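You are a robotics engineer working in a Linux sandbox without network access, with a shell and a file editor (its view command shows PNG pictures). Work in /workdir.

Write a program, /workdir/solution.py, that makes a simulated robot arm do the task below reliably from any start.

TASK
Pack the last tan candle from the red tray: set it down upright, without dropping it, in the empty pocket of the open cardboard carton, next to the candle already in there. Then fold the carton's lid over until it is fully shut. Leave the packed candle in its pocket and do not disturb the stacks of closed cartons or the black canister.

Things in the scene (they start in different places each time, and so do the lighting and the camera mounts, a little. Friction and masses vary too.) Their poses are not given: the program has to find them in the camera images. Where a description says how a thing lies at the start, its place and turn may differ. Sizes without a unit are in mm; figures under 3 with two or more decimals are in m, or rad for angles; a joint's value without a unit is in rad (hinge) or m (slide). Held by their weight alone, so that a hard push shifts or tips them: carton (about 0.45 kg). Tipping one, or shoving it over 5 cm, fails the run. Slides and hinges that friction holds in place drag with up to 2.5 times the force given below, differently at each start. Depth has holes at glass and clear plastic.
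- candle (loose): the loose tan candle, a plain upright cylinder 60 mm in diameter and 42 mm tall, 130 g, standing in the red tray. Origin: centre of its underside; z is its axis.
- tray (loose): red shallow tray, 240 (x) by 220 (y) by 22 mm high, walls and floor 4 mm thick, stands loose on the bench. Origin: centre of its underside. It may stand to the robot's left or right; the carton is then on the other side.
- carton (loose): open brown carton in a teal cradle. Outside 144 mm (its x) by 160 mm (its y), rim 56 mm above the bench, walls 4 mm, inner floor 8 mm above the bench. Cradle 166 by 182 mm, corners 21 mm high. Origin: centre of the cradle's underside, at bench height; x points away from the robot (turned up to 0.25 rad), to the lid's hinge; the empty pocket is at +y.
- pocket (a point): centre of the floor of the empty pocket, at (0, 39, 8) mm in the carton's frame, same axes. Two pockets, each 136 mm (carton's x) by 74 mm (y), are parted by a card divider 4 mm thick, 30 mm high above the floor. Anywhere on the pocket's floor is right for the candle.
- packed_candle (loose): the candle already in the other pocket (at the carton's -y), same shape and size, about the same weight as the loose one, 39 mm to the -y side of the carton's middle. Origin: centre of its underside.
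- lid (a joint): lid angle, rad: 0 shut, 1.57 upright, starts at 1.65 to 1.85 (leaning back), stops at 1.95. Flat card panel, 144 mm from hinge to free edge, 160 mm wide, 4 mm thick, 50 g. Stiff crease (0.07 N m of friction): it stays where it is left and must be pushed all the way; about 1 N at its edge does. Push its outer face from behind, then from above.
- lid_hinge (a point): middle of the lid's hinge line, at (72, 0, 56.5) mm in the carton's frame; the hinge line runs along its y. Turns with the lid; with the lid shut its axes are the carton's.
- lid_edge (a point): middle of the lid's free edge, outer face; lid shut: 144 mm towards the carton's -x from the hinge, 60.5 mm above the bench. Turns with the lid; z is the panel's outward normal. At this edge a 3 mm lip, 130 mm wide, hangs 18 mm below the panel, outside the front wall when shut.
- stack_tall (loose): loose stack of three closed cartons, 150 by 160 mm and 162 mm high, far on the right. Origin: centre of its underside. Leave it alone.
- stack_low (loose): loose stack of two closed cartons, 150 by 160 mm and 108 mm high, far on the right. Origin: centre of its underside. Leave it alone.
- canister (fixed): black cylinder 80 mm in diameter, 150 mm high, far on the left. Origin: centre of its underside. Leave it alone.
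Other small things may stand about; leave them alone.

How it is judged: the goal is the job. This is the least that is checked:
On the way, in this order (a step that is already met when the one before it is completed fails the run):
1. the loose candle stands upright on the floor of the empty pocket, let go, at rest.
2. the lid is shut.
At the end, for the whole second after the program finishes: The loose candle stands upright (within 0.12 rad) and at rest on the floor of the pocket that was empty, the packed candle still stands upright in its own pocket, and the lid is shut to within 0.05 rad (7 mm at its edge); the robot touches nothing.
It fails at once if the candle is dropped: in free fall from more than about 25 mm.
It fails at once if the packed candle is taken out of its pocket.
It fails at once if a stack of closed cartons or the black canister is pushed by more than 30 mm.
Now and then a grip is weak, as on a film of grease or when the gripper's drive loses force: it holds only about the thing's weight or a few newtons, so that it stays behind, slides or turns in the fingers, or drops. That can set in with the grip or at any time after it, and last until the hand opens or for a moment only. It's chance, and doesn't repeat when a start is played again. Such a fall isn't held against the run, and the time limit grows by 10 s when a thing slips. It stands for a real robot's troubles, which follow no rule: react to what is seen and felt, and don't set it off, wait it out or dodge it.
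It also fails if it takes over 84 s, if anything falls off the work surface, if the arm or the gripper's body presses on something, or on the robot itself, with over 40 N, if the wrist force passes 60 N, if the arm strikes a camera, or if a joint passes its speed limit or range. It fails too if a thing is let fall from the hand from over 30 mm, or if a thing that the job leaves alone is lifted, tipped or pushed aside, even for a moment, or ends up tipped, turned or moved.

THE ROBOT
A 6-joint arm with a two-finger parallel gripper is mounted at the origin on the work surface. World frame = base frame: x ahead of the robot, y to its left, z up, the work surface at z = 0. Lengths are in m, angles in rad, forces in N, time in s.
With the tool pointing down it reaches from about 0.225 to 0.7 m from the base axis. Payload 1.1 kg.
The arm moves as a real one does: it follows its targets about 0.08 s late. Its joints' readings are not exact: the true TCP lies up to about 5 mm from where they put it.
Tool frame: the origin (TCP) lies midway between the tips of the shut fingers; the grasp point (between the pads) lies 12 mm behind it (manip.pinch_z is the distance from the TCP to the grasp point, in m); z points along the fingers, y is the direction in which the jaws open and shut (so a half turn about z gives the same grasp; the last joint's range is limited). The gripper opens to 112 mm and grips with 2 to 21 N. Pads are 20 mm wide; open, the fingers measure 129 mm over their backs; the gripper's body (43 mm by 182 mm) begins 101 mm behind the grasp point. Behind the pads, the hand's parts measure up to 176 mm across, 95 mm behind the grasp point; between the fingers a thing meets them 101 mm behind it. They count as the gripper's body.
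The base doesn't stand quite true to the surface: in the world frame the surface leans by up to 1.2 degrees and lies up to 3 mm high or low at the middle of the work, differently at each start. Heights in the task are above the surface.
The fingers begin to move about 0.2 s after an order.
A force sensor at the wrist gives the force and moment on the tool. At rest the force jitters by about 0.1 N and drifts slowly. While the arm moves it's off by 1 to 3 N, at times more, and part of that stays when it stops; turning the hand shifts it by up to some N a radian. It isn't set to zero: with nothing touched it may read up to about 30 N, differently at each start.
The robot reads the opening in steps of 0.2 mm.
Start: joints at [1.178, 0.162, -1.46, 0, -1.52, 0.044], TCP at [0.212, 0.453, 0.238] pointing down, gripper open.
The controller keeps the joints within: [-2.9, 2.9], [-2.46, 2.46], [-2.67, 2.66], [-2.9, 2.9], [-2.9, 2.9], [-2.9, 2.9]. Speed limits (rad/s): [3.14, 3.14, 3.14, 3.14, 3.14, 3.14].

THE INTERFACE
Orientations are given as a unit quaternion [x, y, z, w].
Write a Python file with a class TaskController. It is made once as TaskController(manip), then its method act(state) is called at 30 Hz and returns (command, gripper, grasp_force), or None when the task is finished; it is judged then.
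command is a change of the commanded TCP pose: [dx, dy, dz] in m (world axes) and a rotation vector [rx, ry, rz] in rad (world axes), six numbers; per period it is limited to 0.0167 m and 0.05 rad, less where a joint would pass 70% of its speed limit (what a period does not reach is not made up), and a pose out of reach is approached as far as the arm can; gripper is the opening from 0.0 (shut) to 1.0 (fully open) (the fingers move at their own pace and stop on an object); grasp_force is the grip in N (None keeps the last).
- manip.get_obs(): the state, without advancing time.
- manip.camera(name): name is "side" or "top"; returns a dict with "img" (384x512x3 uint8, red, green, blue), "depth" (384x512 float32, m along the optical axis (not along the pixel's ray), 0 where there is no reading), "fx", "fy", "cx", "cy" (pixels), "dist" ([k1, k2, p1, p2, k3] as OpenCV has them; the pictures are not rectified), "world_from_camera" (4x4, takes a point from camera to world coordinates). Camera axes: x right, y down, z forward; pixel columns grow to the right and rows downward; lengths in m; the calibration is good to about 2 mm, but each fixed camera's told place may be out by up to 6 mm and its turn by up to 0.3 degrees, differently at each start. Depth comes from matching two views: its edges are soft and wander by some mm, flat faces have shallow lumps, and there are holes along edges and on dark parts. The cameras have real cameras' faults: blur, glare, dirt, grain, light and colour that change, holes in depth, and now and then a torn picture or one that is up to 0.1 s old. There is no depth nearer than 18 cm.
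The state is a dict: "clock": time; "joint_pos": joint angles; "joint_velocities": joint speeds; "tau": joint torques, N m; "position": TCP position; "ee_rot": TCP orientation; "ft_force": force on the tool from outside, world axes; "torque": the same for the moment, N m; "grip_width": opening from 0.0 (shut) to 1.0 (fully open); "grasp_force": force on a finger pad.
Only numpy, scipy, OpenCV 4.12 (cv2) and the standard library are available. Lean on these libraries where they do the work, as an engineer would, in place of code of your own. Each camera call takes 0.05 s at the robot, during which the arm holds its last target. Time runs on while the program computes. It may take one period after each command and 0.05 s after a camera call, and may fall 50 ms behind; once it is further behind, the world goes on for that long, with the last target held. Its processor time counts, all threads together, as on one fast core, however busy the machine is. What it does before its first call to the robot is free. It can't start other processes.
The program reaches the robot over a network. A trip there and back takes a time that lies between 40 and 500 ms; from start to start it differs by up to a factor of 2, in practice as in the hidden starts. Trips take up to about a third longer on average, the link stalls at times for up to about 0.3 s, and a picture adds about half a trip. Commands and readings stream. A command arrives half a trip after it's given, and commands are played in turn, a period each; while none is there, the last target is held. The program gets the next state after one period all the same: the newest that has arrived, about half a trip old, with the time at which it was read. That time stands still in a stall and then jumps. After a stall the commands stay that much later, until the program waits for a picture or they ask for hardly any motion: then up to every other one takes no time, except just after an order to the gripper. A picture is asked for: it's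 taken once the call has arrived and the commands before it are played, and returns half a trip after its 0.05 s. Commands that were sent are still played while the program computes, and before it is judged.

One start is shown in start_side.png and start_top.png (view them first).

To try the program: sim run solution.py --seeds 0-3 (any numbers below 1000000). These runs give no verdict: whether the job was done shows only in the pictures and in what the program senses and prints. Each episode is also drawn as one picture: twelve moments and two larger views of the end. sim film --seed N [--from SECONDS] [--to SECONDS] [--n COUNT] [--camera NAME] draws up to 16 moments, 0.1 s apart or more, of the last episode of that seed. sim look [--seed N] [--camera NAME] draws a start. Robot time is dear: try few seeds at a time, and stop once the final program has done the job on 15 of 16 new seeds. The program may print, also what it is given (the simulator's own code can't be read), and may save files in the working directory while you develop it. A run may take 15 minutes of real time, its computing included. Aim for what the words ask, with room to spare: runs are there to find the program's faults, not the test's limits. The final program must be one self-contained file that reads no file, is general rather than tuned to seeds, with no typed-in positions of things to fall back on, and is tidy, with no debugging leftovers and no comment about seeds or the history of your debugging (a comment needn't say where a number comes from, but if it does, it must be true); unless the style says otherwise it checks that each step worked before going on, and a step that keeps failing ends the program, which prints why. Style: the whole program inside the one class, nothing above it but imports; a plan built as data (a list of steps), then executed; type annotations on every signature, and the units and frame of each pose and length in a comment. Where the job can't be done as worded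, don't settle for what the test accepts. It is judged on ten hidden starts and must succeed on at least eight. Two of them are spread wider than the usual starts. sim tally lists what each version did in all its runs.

View /workdir/start_side.png

View /workdir/start_top.png

```bash
cd /workdir; ls -la; sim --help; sim run --help; sim look --help; sim film --help; nproc; python3 -c "import matplotlib; print(1)"; python3 --version
```

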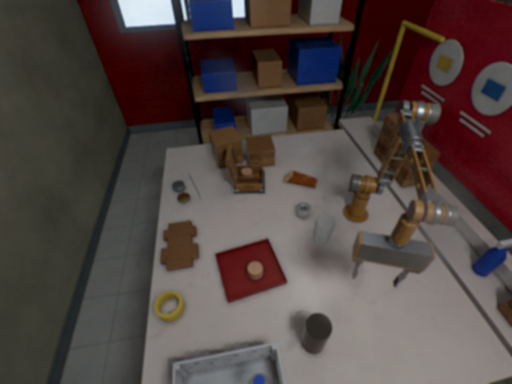

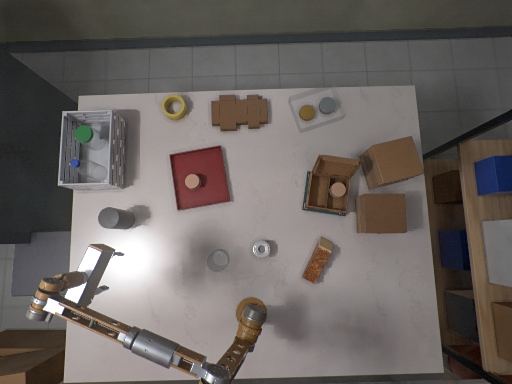

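```text
total 480
drwxr-xr-x  3 agent agent   4096 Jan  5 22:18 .
drwxr-xr-x 23 root  root    4096 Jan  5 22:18 ..
drwxr-xr-x  2 agent agent   4096 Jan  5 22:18 pics
-rw-r--r--  1 agent agent 228789 Jan  1  1970 start_side.png
-rw-r--r--  1 agent agent 248002 Jan  1  1970 start_top.png
usage: sim [-h] {run,look,film,tally} ...

positional arguments:
  {run,look,film,tally}

options:
  -h, --help            show this help message and exit
usage: sim run [-h] [--seeds SEEDS] [--film] program

positional arguments:
  program

options:
  -h, --help     show this help message and exit
  --seeds SEEDS
  --film
usage: sim look [-h] [--seed SEED] [--camera CAMERA]

options:
  -h, --help       show this help message and exit
  --seed SEED
  --camera CAMERA
usage: sim film [-h] [--seed SEED] [--from START] [--to STOP] [--n N]
                [--camera CAMERA]

options:
  -h, --help       show this help message and exit
  --seed SEED
  --from START
  --to STOP
  --n N
  --camera CAMERA
4
Python 3.13.15
Traceback (most recent call last):
  File "<string>", line 1, in <module>
    import matplotlib; print(1)
    ^^^^^^^^^^^^^^^^^
ModuleNotFoundError: No module named 'matplotlib'
```

```bash
cd /workdir; mkdir -p data; cat > probe.py <<'E'
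import numpy as np, pickle, time, os
class TaskController:
    def __init__(s, manip):
        s.m=manip; s.n=0
        print([a for a in dir(manip) if not a.startswith('_')], manip.pinch_z)
    def act(s, st):
        if s.n==0:
            print(st)
            d={'st':st,'top':[],'side':[]}
            for i in range(3):
                for c in('top','side'):
                    d[c].append(s.m.camera(c)); print(s.m.get_obs()['clock'])
            k=int(abs(d['top'][0]['world_from_camera'][0,3])*1e7)%100000
            print('key',k)
            pickle.dump(d,open(f'data/p{k}.pkl','wb'))
            for c in('top','side'):
                print({k:v for k,v in d[c][0].items() if k not in('img','depth')})
        s.n+=1
        return None
E
time sim run probe.py --seeds 0-7; ls data pics; sim tally
```

```text
seed 0: ran (2.08 s)
  peaks (forces smoothed over 0.04 s; joint_speed as a share of its limit): {'wrist_N': 0.06, 'joint_speed': 0.0}
  printed:
    ['MotionError', 'camera', 'get_obs', 'pinch_z'] 0.0115
    {'clock': 0.0, 'joint_pos': array([ 1.18036222,  0.16149553, -1.45996727,  0.0028967 , -1.51712279,
            0.04398988]), 'joint_velocities': array([-1.64802322e-06, -3.53922686e-04, -1.61481399e-04, -4.70652926e-04,
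           -5.99860414e-04,  6.81268251e-05]), 'tau': array([-3.34922361e-02, -1.20825657e+01,  9.01259329e+00, -4.43615923e-01,
           -5.26393060e-02,  2.78866439e-03]), 'position': array([0.20991195, 0.45481156, 0.23833293]), 'ee_rot': array([ 8.42917195e-01,  5.38039265e-01,  3.99325023e-04, -2.04772005e-03]), 'ft_force': array([  5.46896298,  10.60406261, -17.7677187 ]), 'torque': array([ 0.25081182, -0.32330656, -0.11446946]), 'grasp_force': 0.0, 'grip_width': 1.0008064516129034}
    0.1083
    0.2333
    0.3667
    0.4917
    0.625
    0.7583
    key 89010
    {'fx': 312.56, 'fy': 312.12, 'cx': 259.212, 'cy': 193.892, 'dist': array([-0.05513,  0.06234, -0.00062,  0.00087, -0.02063]), 'world_from_camera': array([[-0.00731432, -0.98710656,  0.15989727,  0.27890105],
           [-0.99992973,  0.00871171,  0.00804007, -0.05570578],
           [-0.00932939, -0.15982723, -0.98710092,  1.28366511],
           [ 0.        ,  0.        ,  0.        ,  1.        ]])}
    {'fx': 267.2, 'fy': 267.2, 'cx': 264.4142857142857, 'cy': 198.35714285714286, 'dist': array([-0.0295,  0.    ,  0.    ,  0.    ,  0.    ]), 'world_from_camera': array([[-0.98533109,  0.10903394, -0.13127925,  0.61514164],
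           [ 0.16967035,  0.70837887, -0.685136  ,  0.7365944 ],
           [ 0.01829237, -0.69736   , -0.71648755,  0.95380478],
           [ 0.        ,  0.        ,  0.        ,  1.        ]])}
seed 1: ran (2.01 s)
  peaks (forces smoothed over 0.04 s; joint_speed as a share of its limit): {'wrist_N': 0.17, 'joint_speed': 0.0}
  printed:
    ['MotionError', 'camera', 'get_obs', 'pinch_z'] 0.0115
    {'clock': 0.0, 'joint_pos': array([ 1.18037638,  0.16150146, -1.46651981,  0.00280825, -1.51721648,
            0.04171478]), 'joint_velocities': array([ 0.00113126, -0.00017484, -0.00121282, -0.00261661,  0.00100495,
            0.00293537]), 'tau': array([-2.13400123e-01, -1.18637490e+01,  7.71327284e+00, -4.31879943e-01,
           -9.98397981e-03,  6.51326374e-03]), 'position': array([0.20907494, 0.45272319, 0.23546517]), 'ee_rot': array([ 8.42301594e-01,  5.39001612e-01, -2.29709907e-03, -1.02643139e-04]), 'ft_force': array([  1.60473555, -10.04305726,  -4.57986297]), 'torque': array([-0.09894595,  0.04939974, -0.1248898 ]), 'grasp_force': 0.0, 'grip_width': 1.0008064516129034}
    0.1
    0.2167
    0.3333
    0.4583
    0.5667
    0.6917
    key 25494
    {'fx': 312.56, 'fy': 312.12, 'cx': 259.212, 'cy': 193.892, 'dist': array([-0.05513,  0.06234, -0.00062,  0.00087, -0.02063]), 'world_from_camera': array([[-1.99655815e-02, -9.88135382e-01,  1.52282112e-01,
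             2.82549482e-01],
           [-9.99796913e-01,  2.01499955e-02, -3.32299400e-04,
            -2.94135997e-02],
           [-2.74012709e-03, -1.52257820e-01, -9.88337011e-01,
             1.30509203e+00],
           [ 0.00000000e+00,  0.00000000e+00,  0.00000000e+00,
             1.00000000e+00]])}
    {'fx': 267.2, 'fy': 267.2, 'cx': 264.4142857142857, 'cy': 198.35714285714286, 'dist': array([-0.0295,  0.    ,  0.    ,  0.    ,  0.    ]), 'world_from_camera': array([[-9.78895353e-01,  1.44519848e-01, -1.44491875e-01,
             6.30201354e-01],
           [ 2.04359802e-01,  6.95631765e-01, -6.88718751e-01,
             7.62540924e-01],
           [ 9.79608469e-04, -7.03711916e-01, -7.10484750e-01,
             9.53226437e-01],
           [ 0.00000000e+00,  0.00000000e+00,  0.00000000e+00,
             1.00000000e+00]])}
seed 2: ran (2.08 s)
  peaks (forces smoothed over 0.04 s; joint_speed as a share of its limit): {'wrist_N': 0.01, 'joint_speed': 0.0}
  printed:
    ['MotionError', 'camera', 'get_obs', 'pinch_z'] 0.0115
    {'clock': 0.0, 'joint_pos': array([ 1.17799825,  0.16150612, -1.4665409 ,  0.00289492, -1.5170884 ,
            0.04384306]), 'joint_velocities': array([-2.95980169e-04, -7.89066498e-04,  2.99189207e-05,  1.17032262e-04,
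            4.81161614e-04, -5.35686258e-04]), 'tau': array([-4.52523531e-03, -1.21353828e+01,  7.68110980e+00, -4.41614882e-01,
           -6.99877050e-02, -5.03368044e-03]), 'position': array([0.21013848, 0.45226581, 0.23545042]), 'ee_rot': array([ 8.43515310e-01,  5.37100265e-01, -2.27999180e-03, -1.67717115e-04]), 'ft_force': array([ -0.40807131,  -3.88138001, -15.23018363]), 'torque': array([ 0.14779596,  0.20127714, -0.05347668]), 'grasp_force': 0.0, 'grip_width': 1.0008064516129034}
    0.1083
    0.2333
    0.3667
    0.5
    0.625
    0.7583
    key 77823
    {'fx': 312.56, 'fy': 312.12, 'cx': 259.212, 'cy': 193.892, 'dist': array([-0.05513,  0.06234, -0.00062,  0.00087, -0.02063]), 'world_from_camera': array([[ 0.01436872, -0.98572794,  0.16773184,  0.26778235],
           [-0.99981012, -0.01637219, -0.01056765, -0.03202247],
           [ 0.01316296, -0.16754814, -0.98577602,  1.30635561],
           [ 0.        ,  0.        ,  0.        ,  1.        ]])}
    {'fx': 267.2, 'fy': 267.2, 'cx': 264.4142857142857, 'cy': 198.35714285714286, 'dist': array([-0.0295,  0.    ,  0.    ,  0.    ,  0.    ]), 'world_from_camera': array([[-0.98797033,  0.11161134, -0.10703984,  0.60719773],
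           [ 0.15463899,  0.71832875, -0.67829978,  0.75176956],
           [ 0.00118385, -0.68669259, -0.72694696,  0.98966166],
           [ 0.        ,  0.        ,  0.        ,  1.        ]])}
seed 3: ran (2.21 s)
  peaks (forces smoothed over 0.04 s; joint_speed as a share of its limit): {'wrist_N': 0.23, 'joint_speed': 0.0}
  printed:
    ['MotionError', 'camera', 'get_obs', 'pinch_z'] 0.0115
    {'clock': 0.0, 'joint_pos': array([ 1.17525727,  0.16149803, -1.45996985,  0.00259842, -1.51712191,
            0.04462199]), 'joint_velocities': array([-0.00122766,  0.00025805,  0.00065666,  0.00196294,  0.00029042,
            0.00090646]), 'tau': array([ 2.03808728e-01, -1.21485767e+01,  8.99779039e+00, -3.47386600e-01,
           -5.08081690e-02, -1.04545138e-03]), 'position': array([0.21231768, 0.4536979 , 0.23834116]), 'ee_rot': array([ 8.44453118e-01,  5.35625797e-01,  4.87499457e-04, -1.92353625e-03]), 'ft_force': array([ 4.98507857, -0.0538548 ,  0.39950436]), 'torque': array([-0.00764119, -0.06442687, -0.02575569]), 'grasp_force': 0.0, 'grip_width': 1.0008064516129034}
    0.1167
    0.2667
    0.4167
    0.575
    0.7167
    0.875
    key 94972
    {'fx': 312.56, 'fy': 312.12, 'cx': 259.212, 'cy': 193.892, 'dist': array([-0.05513,  0.06234, -0.00062,  0.00087, -0.02063]), 'world_from_camera': array([[ 0.02340762, -0.98775223,  0.15426476,  0.25949722],
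           [-0.99965281, -0.02125834,  0.01556751, -0.03820148],
           [-0.01209743, -0.1545756 , -0.9879069 ,  1.30234526],
           [ 0.        ,  0.        ,  0.        ,  1.        ]])}
    {'fx': 267.2, 'fy': 267.2, 'cx': 264.4142857142857, 'cy': 198.35714285714286, 'dist': array([-0.0295,  0.    ,  0.    ,  0.    ,  0.    ]), 'world_from_camera': array([[-0.9857312 ,  0.12592204, -0.11170338,  0.57558381],
           [ 0.16782916,  0.68421953, -0.70970205,  0.76557519],
           [-0.0129375 , -0.71832254, -0.69558993,  0.94806719],
           [ 0.        ,  0.        ,  0.        ,  1.        ]])}
seed 4: ran (2.04 s)
  peaks (forces smoothed over 0.04 s; joint_speed as a share of its limit): {'wrist_N': 0.26, 'joint_speed': 0.0}
  printed:
    ['MotionError', 'camera', 'get_obs', 'pinch_z'] 0.0115
    {'clock': 0.0, 'joint_pos': array([ 1.18049056,  0.1614958 , -1.45997094,  0.00293027, -1.51802773,
            0.0428871 ]), 'joint_velocities': array([ 0.0017523 , -0.00026629, -0.00038847,  0.0017872 , -0.00257696,
           -0.00028577]), 'tau': array([-1.26761338e-01, -1.18750466e+01,  9.04721817e+00, -4.35615520e-01,
           -1.22233596e-01, -3.80990930e-03]), 'position': array([0.20973475, 0.45457756, 0.23832926]), 'ee_rot': array([ 8.42586426e-01,  5.38558143e-01,  1.86372006e-05, -1.80031308e-03]), 'ft_force': array([-12.36839431,  -1.00371082,  -3.7589328 ]), 'torque': array([ 0.01401019,  0.38048762, -0.12808396]), 'grasp_force': 0.0, 'grip_width': 1.0008064516129034}
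    0.1
    0.225
    0.35
    0.475
    0.6
    0.7167
    key 73854
    {'fx': 312.56, 'fy': 312.12, 'cx': 259.212, 'cy': 193.892, 'dist': array([-0.05513,  0.06234, -0.00062,  0.00087, -0.02063]), 'world_from_camera': array([[ 0.01171324, -0.98725378,  0.15872232,  0.27738548],
           [-0.99988137, -0.00997637,  0.01173522, -0.03932909],
           [-0.01000217, -0.15884095, -0.98725352,  1.31076213],
           [ 0.        ,  0.        ,  0.        ,  1.        ]])}
    {'fx': 267.2, 'fy': 267.2, 'cx': 264.4142857142857, 'cy': 198.35714285714286, 'dist': array([-0.0295,  0.    ,  0.    ,  0.    ,  0.    ]), 'world_from_camera': array([[-0.97383356,  0.14983311, -0.17087494,  0.64143015],
           [ 0.22663522,  0.696094  , -0.68124124,  0.73777839],
           [ 0.01687252, -0.70214186, -0.71183715,  0.96968333],
           [ 0.        ,  0.        ,  0.        ,  1.        ]])}
seed 5: ran (2.32 s)
  peaks (forces smoothed over 0.04 s; joint_speed as a share of its limit): {'wrist_N': 0.06, 'joint_speed': 0.0}
  printed:
    ['MotionError', 'camera', 'get_obs', 'pinch_z'] 0.0115
    {'clock': 0.0, 'joint_pos': array([ 1.18034518,  0.16149244, -1.45997054,  0.00286618, -1.51711371,
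            0.04355038]), 'joint_velocities': array([ 0.00393588,  0.00060629,  0.00038043, -0.00209675,  0.00012401,
           -0.00087201]), 'tau': array([-5.17593278e-02, -1.21898044e+01,  8.99029004e+00, -4.37439991e-01,
           -6.62297309e-02,  3.25213493e-03]), 'position': array([0.20992923, 0.45480588, 0.23833413]), 'ee_rot': array([ 8.42803115e-01,  5.38217974e-01,  4.12190062e-04, -2.03771147e-03]), 'ft_force': array([  2.46512428, -12.48653091,  -2.42755344]), 'torque': array([-0.75807872, -0.25388076,  0.5234884 ]), 'grasp_force': 0.0, 'grip_width': 1.0008064516129034}
    0.125
    0.3
    0.4667
    0.6417
    0.8083
    0.975
    key 13828
    {'fx': 312.56, 'fy': 312.12, 'cx': 259.212, 'cy': 193.892, 'dist': array([-0.05513,  0.06234, -0.00062,  0.00087, -0.02063]), 'world_from_camera': array([[-1.60775260e-02, -9.87677895e-01,  1.55672374e-01,
             2.71382867e-01],
           [-9.99870479e-01,  1.59957400e-02, -1.77812429e-03,
            -4.12183636e-02],
           [-7.33880761e-04, -1.55680799e-01, -9.87807142e-01,
             1.29247389e+00],
           [ 0.00000000e+00,  0.00000000e+00,  0.00000000e+00,
             1.00000000e+00]])}
    {'fx': 267.2, 'fy': 267.2, 'cx': 264.4142857142857, 'cy': 198.35714285714286, 'dist': array([-0.0295,  0.    ,  0.    ,  0.    ,  0.    ]), 'world_from_camera': array([[-0.98130172,  0.14782861, -0.12326246,  0.59776864],
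           [ 0.19189347,  0.70161842, -0.68622773,  0.74153671],
           [-0.01496088, -0.69704971, -0.7168667 ,  0.9749672 ],
           [ 0.        ,  0.        ,  0.        ,  1.        ]])}
seed 6: ran (2.02 s)
  peaks (forces smoothed over 0.04 s; joint_speed as a share of its limit): {'wrist_N': 0.17, 'joint_speed': 0.0}
  printed:
    ['MotionError', 'camera', 'get_obs', 'pinch_z'] 0.0115
    {'clock': 0.0, 'joint_pos': array([ 1.18037268,  0.16149309, -1.45996703,  0.00280284, -1.51721492,
            0.0418559 ]), 'joint_velocities': array([ 2.83970637e-03,  7.13807860e-04,  9.19796062e-06, -4.68088005e-03,
            4.10767850e-04, -8.61765028e-04]), 'tau': array([-1.96678390e-01, -1.19572697e+01,  9.03056268e+00, -4.28991818e-01,
           -1.13360331e-02,  3.14222555e-03]), 'position': array([0.20992352, 0.45477579, 0.23833751]), 'ee_rot': array([ 8.42338571e-01,  5.38944936e-01,  3.91758090e-04, -1.98325048e-03]), 'ft_force': array([-5.57358801, 14.08193244,  1.57524027]), 'torque': array([0.36832852, 0.12983338, 0.05730741]), 'grasp_force': 0.0, 'grip_width': 1.0008064516129034}
    0.0917
    0.2167
    0.3333
    0.45
    0.575
    0.6917
    key 65730
    {'fx': 312.56, 'fy': 312.12, 'cx': 259.212, 'cy': 193.892, 'dist': array([-0.05513,  0.06234, -0.00062,  0.00087, -0.02063]), 'world_from_camera': array([[ 1.26682920e-02, -9.91374812e-01,  1.30443464e-01,
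             3.16573017e-01],
           [-9.99919712e-01, -1.25223612e-02,  1.93893518e-03,
            -4.95132408e-02],
           [-2.88751327e-04, -1.30457554e-01, -9.91453853e-01,
             1.30010659e+00],
           [ 0.00000000e+00,  0.00000000e+00,  0.00000000e+00,
             1.00000000e+00]])}
    {'fx': 267.2, 'fy': 267.2, 'cx': 264.4142857142857, 'cy': 198.35714285714286, 'dist': array([-0.0295,  0.    ,  0.    ,  0.    ,  0.    ]), 'world_from_camera': array([[-0.98152636,  0.11054169, -0.15616193,  0.6286155 ],
           [ 0.18878776,  0.69209865, -0.69667686,  0.7443955 ],
           [ 0.03106762, -0.71328816, -0.70018198,  0.95858329],
           [ 0.        ,  0.        ,  0.        ,  1.        ]])}
seed 7: ran (2.27 s)
  peaks (forces smoothed over 0.04 s; joint_speed as a share of its limit): {'wrist_N': 0.03, 'joint_speed': 0.0}
  printed:
    ['MotionError', 'camera', 'get_obs', 'pinch_z'] 0.0115
    {'clock': 0.0, 'joint_pos': array([ 1.17544817,  0.1614958 , -1.45997147,  0.00289651, -1.51709566,
            0.04362189]), 'joint_velocities': array([ 0.0005931 , -0.00023457,  0.00080001,  0.00082843,  0.00070147,
           -0.00047045]), 'tau': array([ 4.25438197e-02, -1.22029435e+01,  8.98554595e+00, -4.27373223e-01,
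           -7.06454874e-02, -9.72744018e-03]), 'position': array([0.21214718, 0.45378112, 0.23833098]), 'ee_rot': array([ 8.44137991e-01,  5.36121876e-01,  4.14077153e-04, -2.05306337e-03]), 'ft_force': array([ 2.9537203 , -9.89546584,  1.10676716]), 'torque': array([-0.20163277, -0.06745175, -0.01009035]), 'grasp_force': 0.0, 'grip_width': 1.0008064516129034}
    0.125
    0.2917
    0.45
    0.6083
    0.775
    0.9333
    key 57002
    {'fx': 312.56, 'fy': 312.12, 'cx': 259.212, 'cy': 193.892, 'dist': array([-0.05513,  0.06234, -0.00062,  0.00087, -0.02063]), 'world_from_camera': array([[ 0.0297097 , -0.98289966,  0.18172942,  0.24570026],
           [-0.99917737, -0.02418269,  0.03255442, -0.06115316],
           [-0.02760303, -0.18254711, -0.98280956,  1.28538318],
           [ 0.        ,  0.        ,  0.        ,  1.        ]])}
    {'fx': 267.2, 'fy': 267.2, 'cx': 264.4142857142857, 'cy': 198.35714285714286, 'dist': array([-0.0295,  0.    ,  0.    ,  0.    ,  0.    ]), 'world_from_camera': array([[-0.97774342,  0.17127422, -0.12117323,  0.58728441],
           [ 0.20825831,  0.7223193 , -0.65945682,  0.72713941],
           [-0.02542219, -0.6700149 , -0.74191222,  0.97813965],
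           [ 0.        ,  0.        ,  0.        ,  1.        ]])}
8 run
data:
p13828.pkl
p25494.pkl
p57002.pkl
p65730.pkl
p73854.pkl
p77823.pkl
p89010.pkl
p94972.pkl

pics:
version 1, probe.py: 8 runs, on seeds 0-7; peak wrist force 0 N, highest fall 0 mm, largest shift of a thing to be left alone 0 mm
The program as it stands hasn't run.

real	0m9.603s
user	0m0.019s
sys	0m0.004s
```

```bash
cd /workdir; i=0; for k in 89010 25494 77823 94972 73854 13828 65730 57002; do mv data/p$k.pkl data/s$i.pkl; i=$((i+1)); done
cat > v1.py <<'E'
import pickle,numpy as np,cv2
D=[pickle.load(open(f'data/s{i}.pkl','rb')) for i in range(8)]
ims=[cv2.resize(d['top'][0]['img'][60:340,60:460,::-1],None,fx=1.6,fy=1.6,interpolation=cv2.INTER_CUBIC) for d in D]
ims.append(ims[0]*0)
cv2.imwrite('a.png',np.vstack([np.hstack(ims[i:i+3]) for i in(0,3,6)]))
def cloud(c):
    K=np.array([[c['fx'],0,c['cx']],[0,c['fy'],c['cy']],[0,0,1]])
    u,v=np.meshgrid(np.arange(512.),np.arange(384.))
    r=cv2.undistortPoints(np.stack([u,v],-1).reshape(-1,1,2),K,c['dist']).reshape(384,512,2)
    p=np.dstack([r,np.ones((384,512))])*c['depth'][...,None]
    T=c['world_from_camera'];return p@T[:3,:3].T+T[:3,3]
rows=[]
for d in D[:2]:
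  r=[]
  for n in('top','side'):
    c=d[n][0];P=cloud(c)
    h=cv2.applyColorMap(np.clip((P[...,2]+.02)/.2*255,0,255).astype('u1'),cv2.COLORMAP_TURBO);h[c['depth']==0]=0
    r.append(cv2.resize(h,None,fx=1.9,fy=1.9,interpolation=0))
  rows.append(np.hstack(r))
cv2.imwrite('b.png',np.vstack(rows))
E
python3 v1.py
```

View /workdir/a.png

View /workdir/b.png

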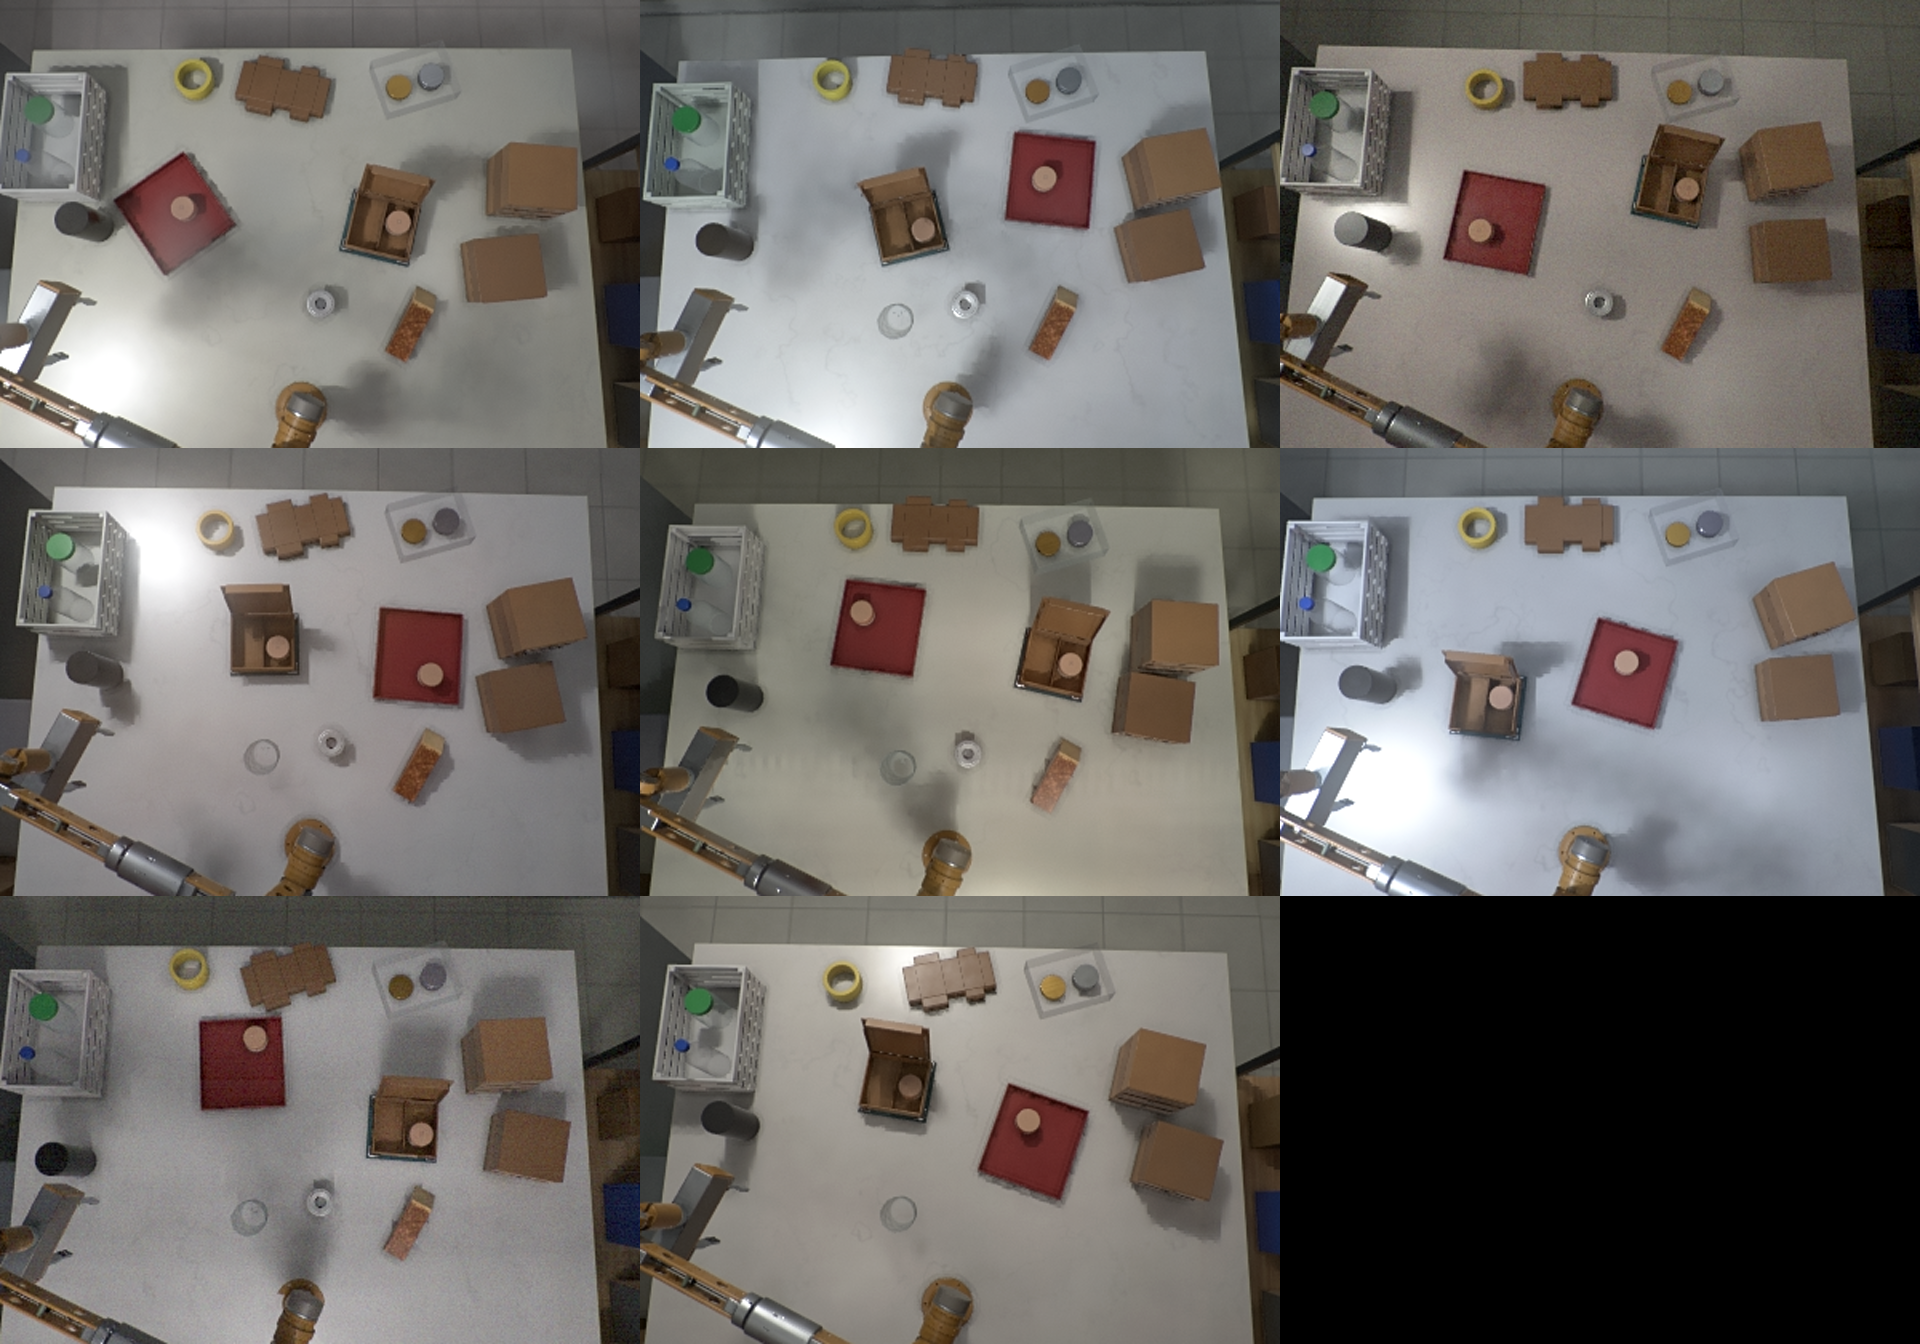

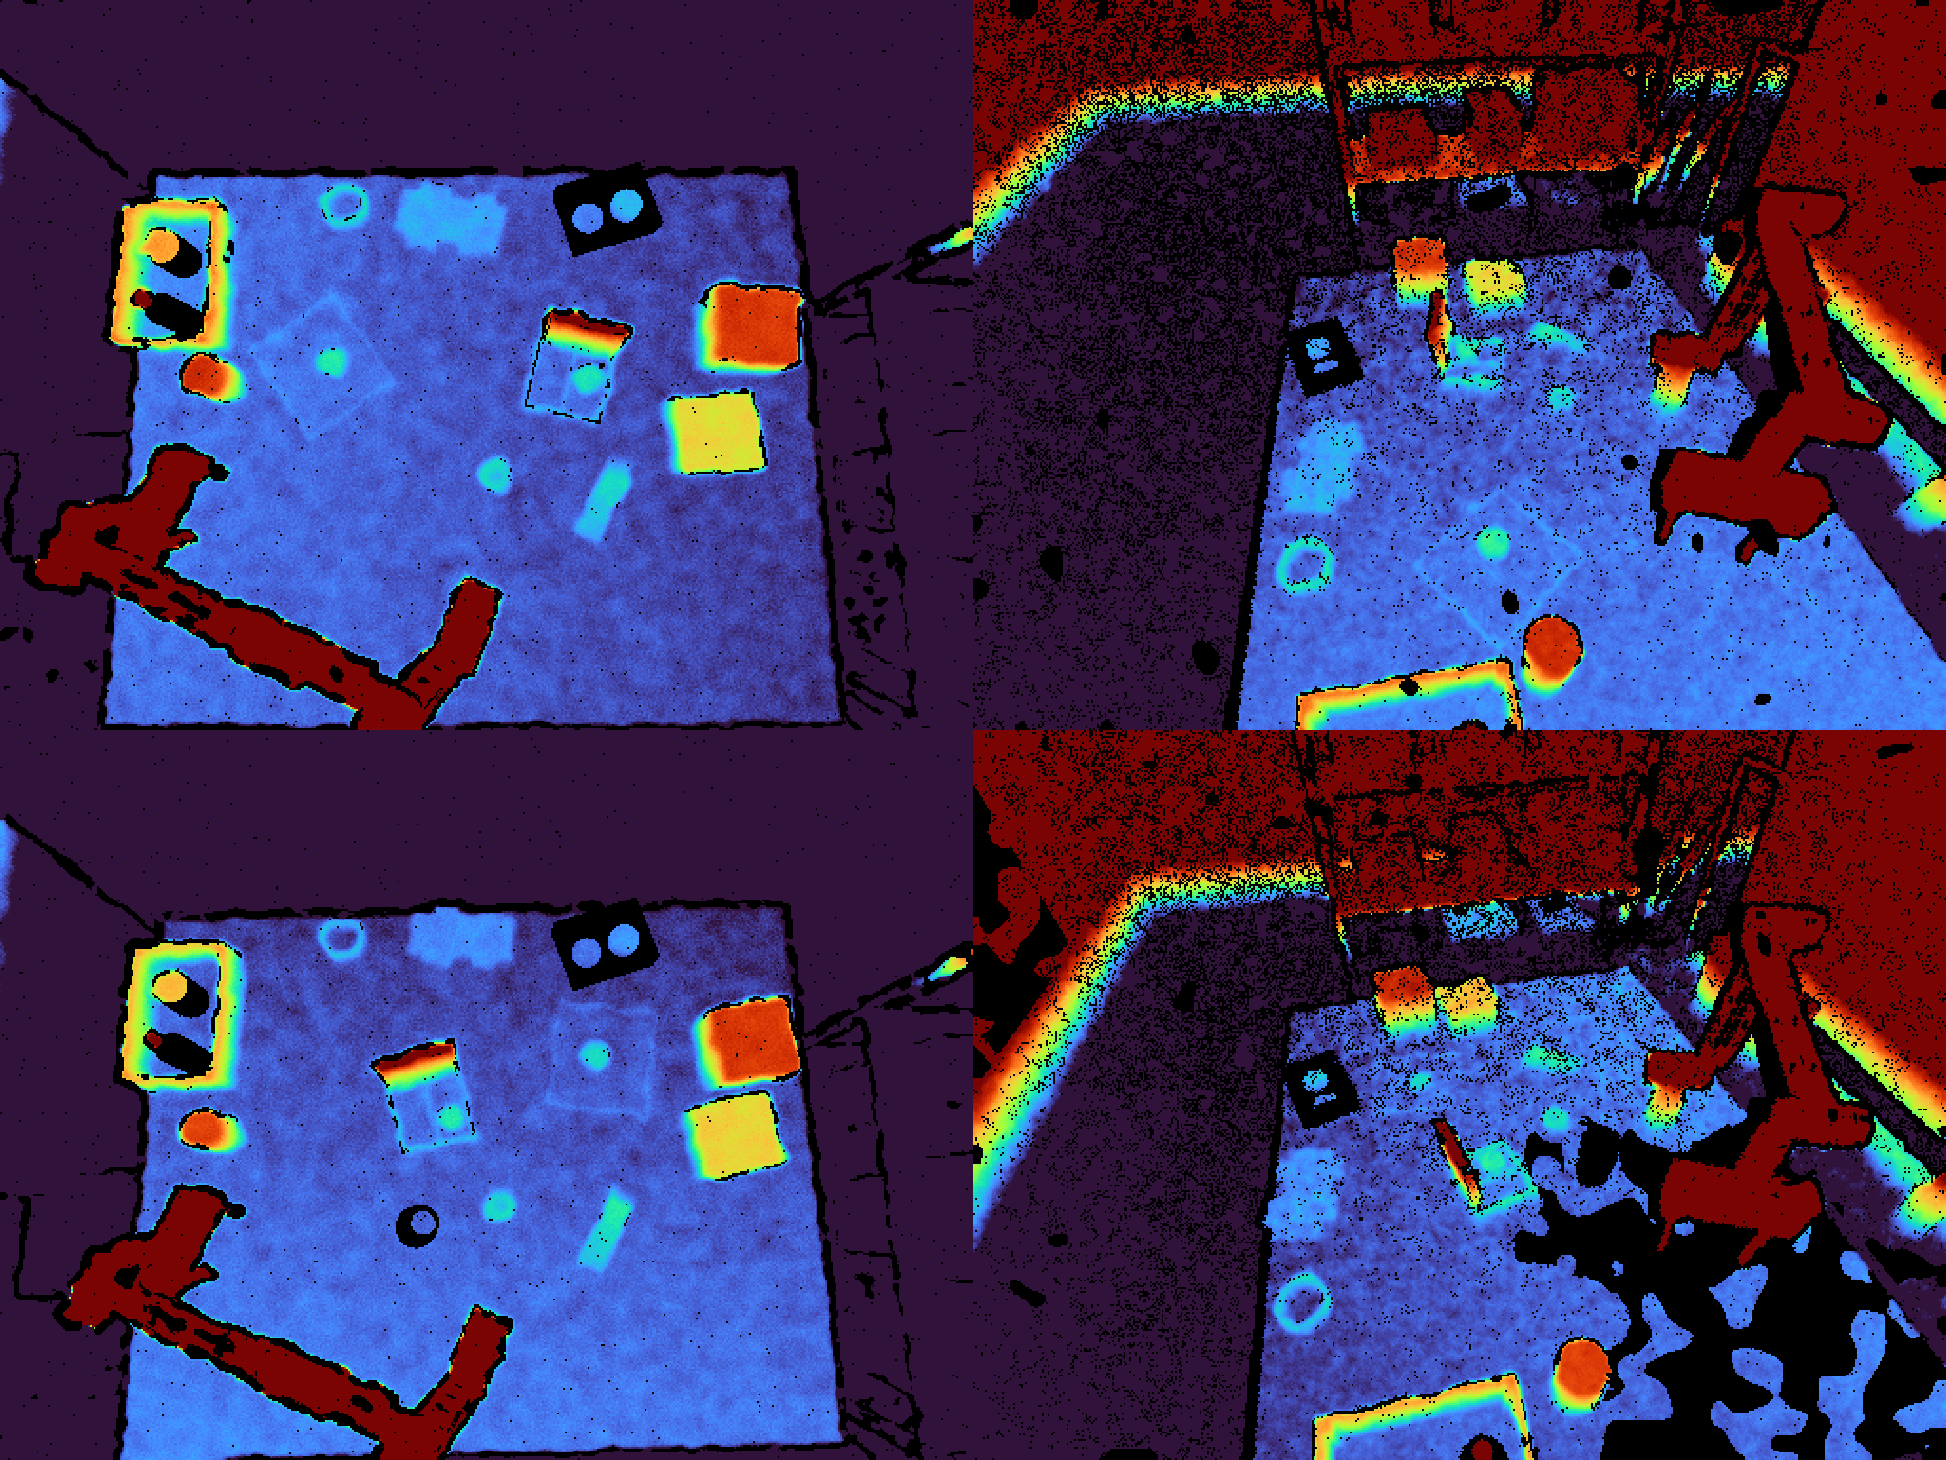

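```bash
cd /workdir; cat > lib.py <<'E'
import pickle,numpy as np,cv2
def KK(c): return np.array([[c['fx'],0,c['cx']],[0,c['fy'],c['cy']],[0,0,1]])
def cloud(c):
    u,v=np.meshgrid(np.arange(512.),np.arange(384.))
    r=cv2.undistortPoints(np.stack([u,v],-1).reshape(-1,1,2),KK(c),c['dist']).reshape(384,512,2)
    p=np.dstack([r,np.ones((384,512))])*c['depth'][...,None]
    T=c['world_from_camera'];return p@T[:3,:3].T+T[:3,3]
def proj(c,P):
    T=np.linalg.inv(c['world_from_camera'])
    return cv2.projectPoints(np.asarray(P,float).reshape(-1,3),cv2.Rodrigues(T[:3,:3])[0],T[:3,3],KK(c),c['dist'])[0].reshape(-1,2)
def plane(c):
    P=cloud(c)[c['depth']>0];P=P[(P[:,0]>.1)&(P[:,0]<.7)&(abs(P[:,1])<.5)&(abs(P[:,2])<.03)]
    A=np.c_[P[:,:2],np.ones(len(P))];k=np.ones(len(P),bool)
    for t in(.012,.008,.005,.004,.004):
        w=np.linalg.lstsq(A[k],P[k,2],rcond=None)[0];r=P[:,2]-A@w;k=abs(r)<t
    return w,r[k].std()
def grid(ims,n):
    ims=list(ims)
    while len(ims)%n: ims.append(ims[0]*0)
    return np.vstack([np.hstack(ims[i:i+n]) for i in range(0,len(ims),n)])
E
cat > v2.py <<'E'
from lib import *
np.set_printoptions(precision=4,suppress=True)
ims=[]
for i in range(8):
    d=pickle.load(open(f'data/s{i}.pkl','rb'));c=d['top'][0]
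    for n in('top','side'):
        w,s=plane(d[n][0]);print(i,n,w[:2],round(w@[.4,0,1],4),round(s,4),end='  ')
    P=cloud(c);m=(P[...,2]>.18)&(P[...,0]>.35)&(abs(P[...,1])<.38)&(P[...,2]<.23)
    q=np.median(P[m],0);print(q, np.std((d['top'][0]['depth']-d['top'][1]['depth'])[290:330,300:400].clip(-.01,.01)))
    u,v=proj(c,[q[0]-.07,q[1],.05])[0].astype(int)
    im=np.median([x['img'] for x in d['top']],0).astype('u1')
    ims.append(cv2.resize(im[v-42:v+38,u-40:u+40,::-1],None,fx=6,fy=6,interpolation=cv2.INTER_CUBIC))
cv2.imwrite('a.png',grid(ims,4))
E
python3 v2.py
```

View /workdir/a.png

```text
0 top [-0.0011  0.0135] -0.0003 0.0021  0 side [-0.0032  0.0147] 0.002 0.0022  [ 0.5389 -0.2287  0.1934] 0.0038921535
1 top [-0.0158  0.0018] -0.0 0.0021  1 side [-0.0177 -0.0036] 0.0038 0.0022  [0.5434 0.1216 0.1948] 0.0038661992
2 top [0.0088 0.0149] 0.0066 0.0021  2 side [0.0104 0.0136] -0.0047 0.0022  [ 0.6504 -0.251   0.194 ] 0.0040454473
3 top [0.0211 0.0015] -0.0081 0.0021  3 side [ 0.0215 -0.0019] 0.002 0.0022  [0.6034 0.1366 0.1931] 0.0040488355
4 top [-0.0111 -0.0038] 0.0021 0.0021  4 side [-0.0116 -0.0015] -0.0027 0.0022  [ 0.5887 -0.2916  0.193 ] 0.0038991107
5 top [-0.0001  0.018 ] -0.0039 0.0021  5 side [-0.0003  0.0176] -0.0017 0.0022  [0.4583 0.2306 0.1952] 0.0041292678
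6 top [-0.0112 -0.0012] -0.0003 0.0021  6 side [-0.011   0.0007] 0.0063 0.0022  [ 0.5269 -0.2663  0.1943] 0.003980648
7 top [0.0149 0.0153] -0.0034 0.0021  7 side [0.0095 0.0138] 0.0063 0.0021  [0.6404 0.1264 0.1933] 0.003844518
```

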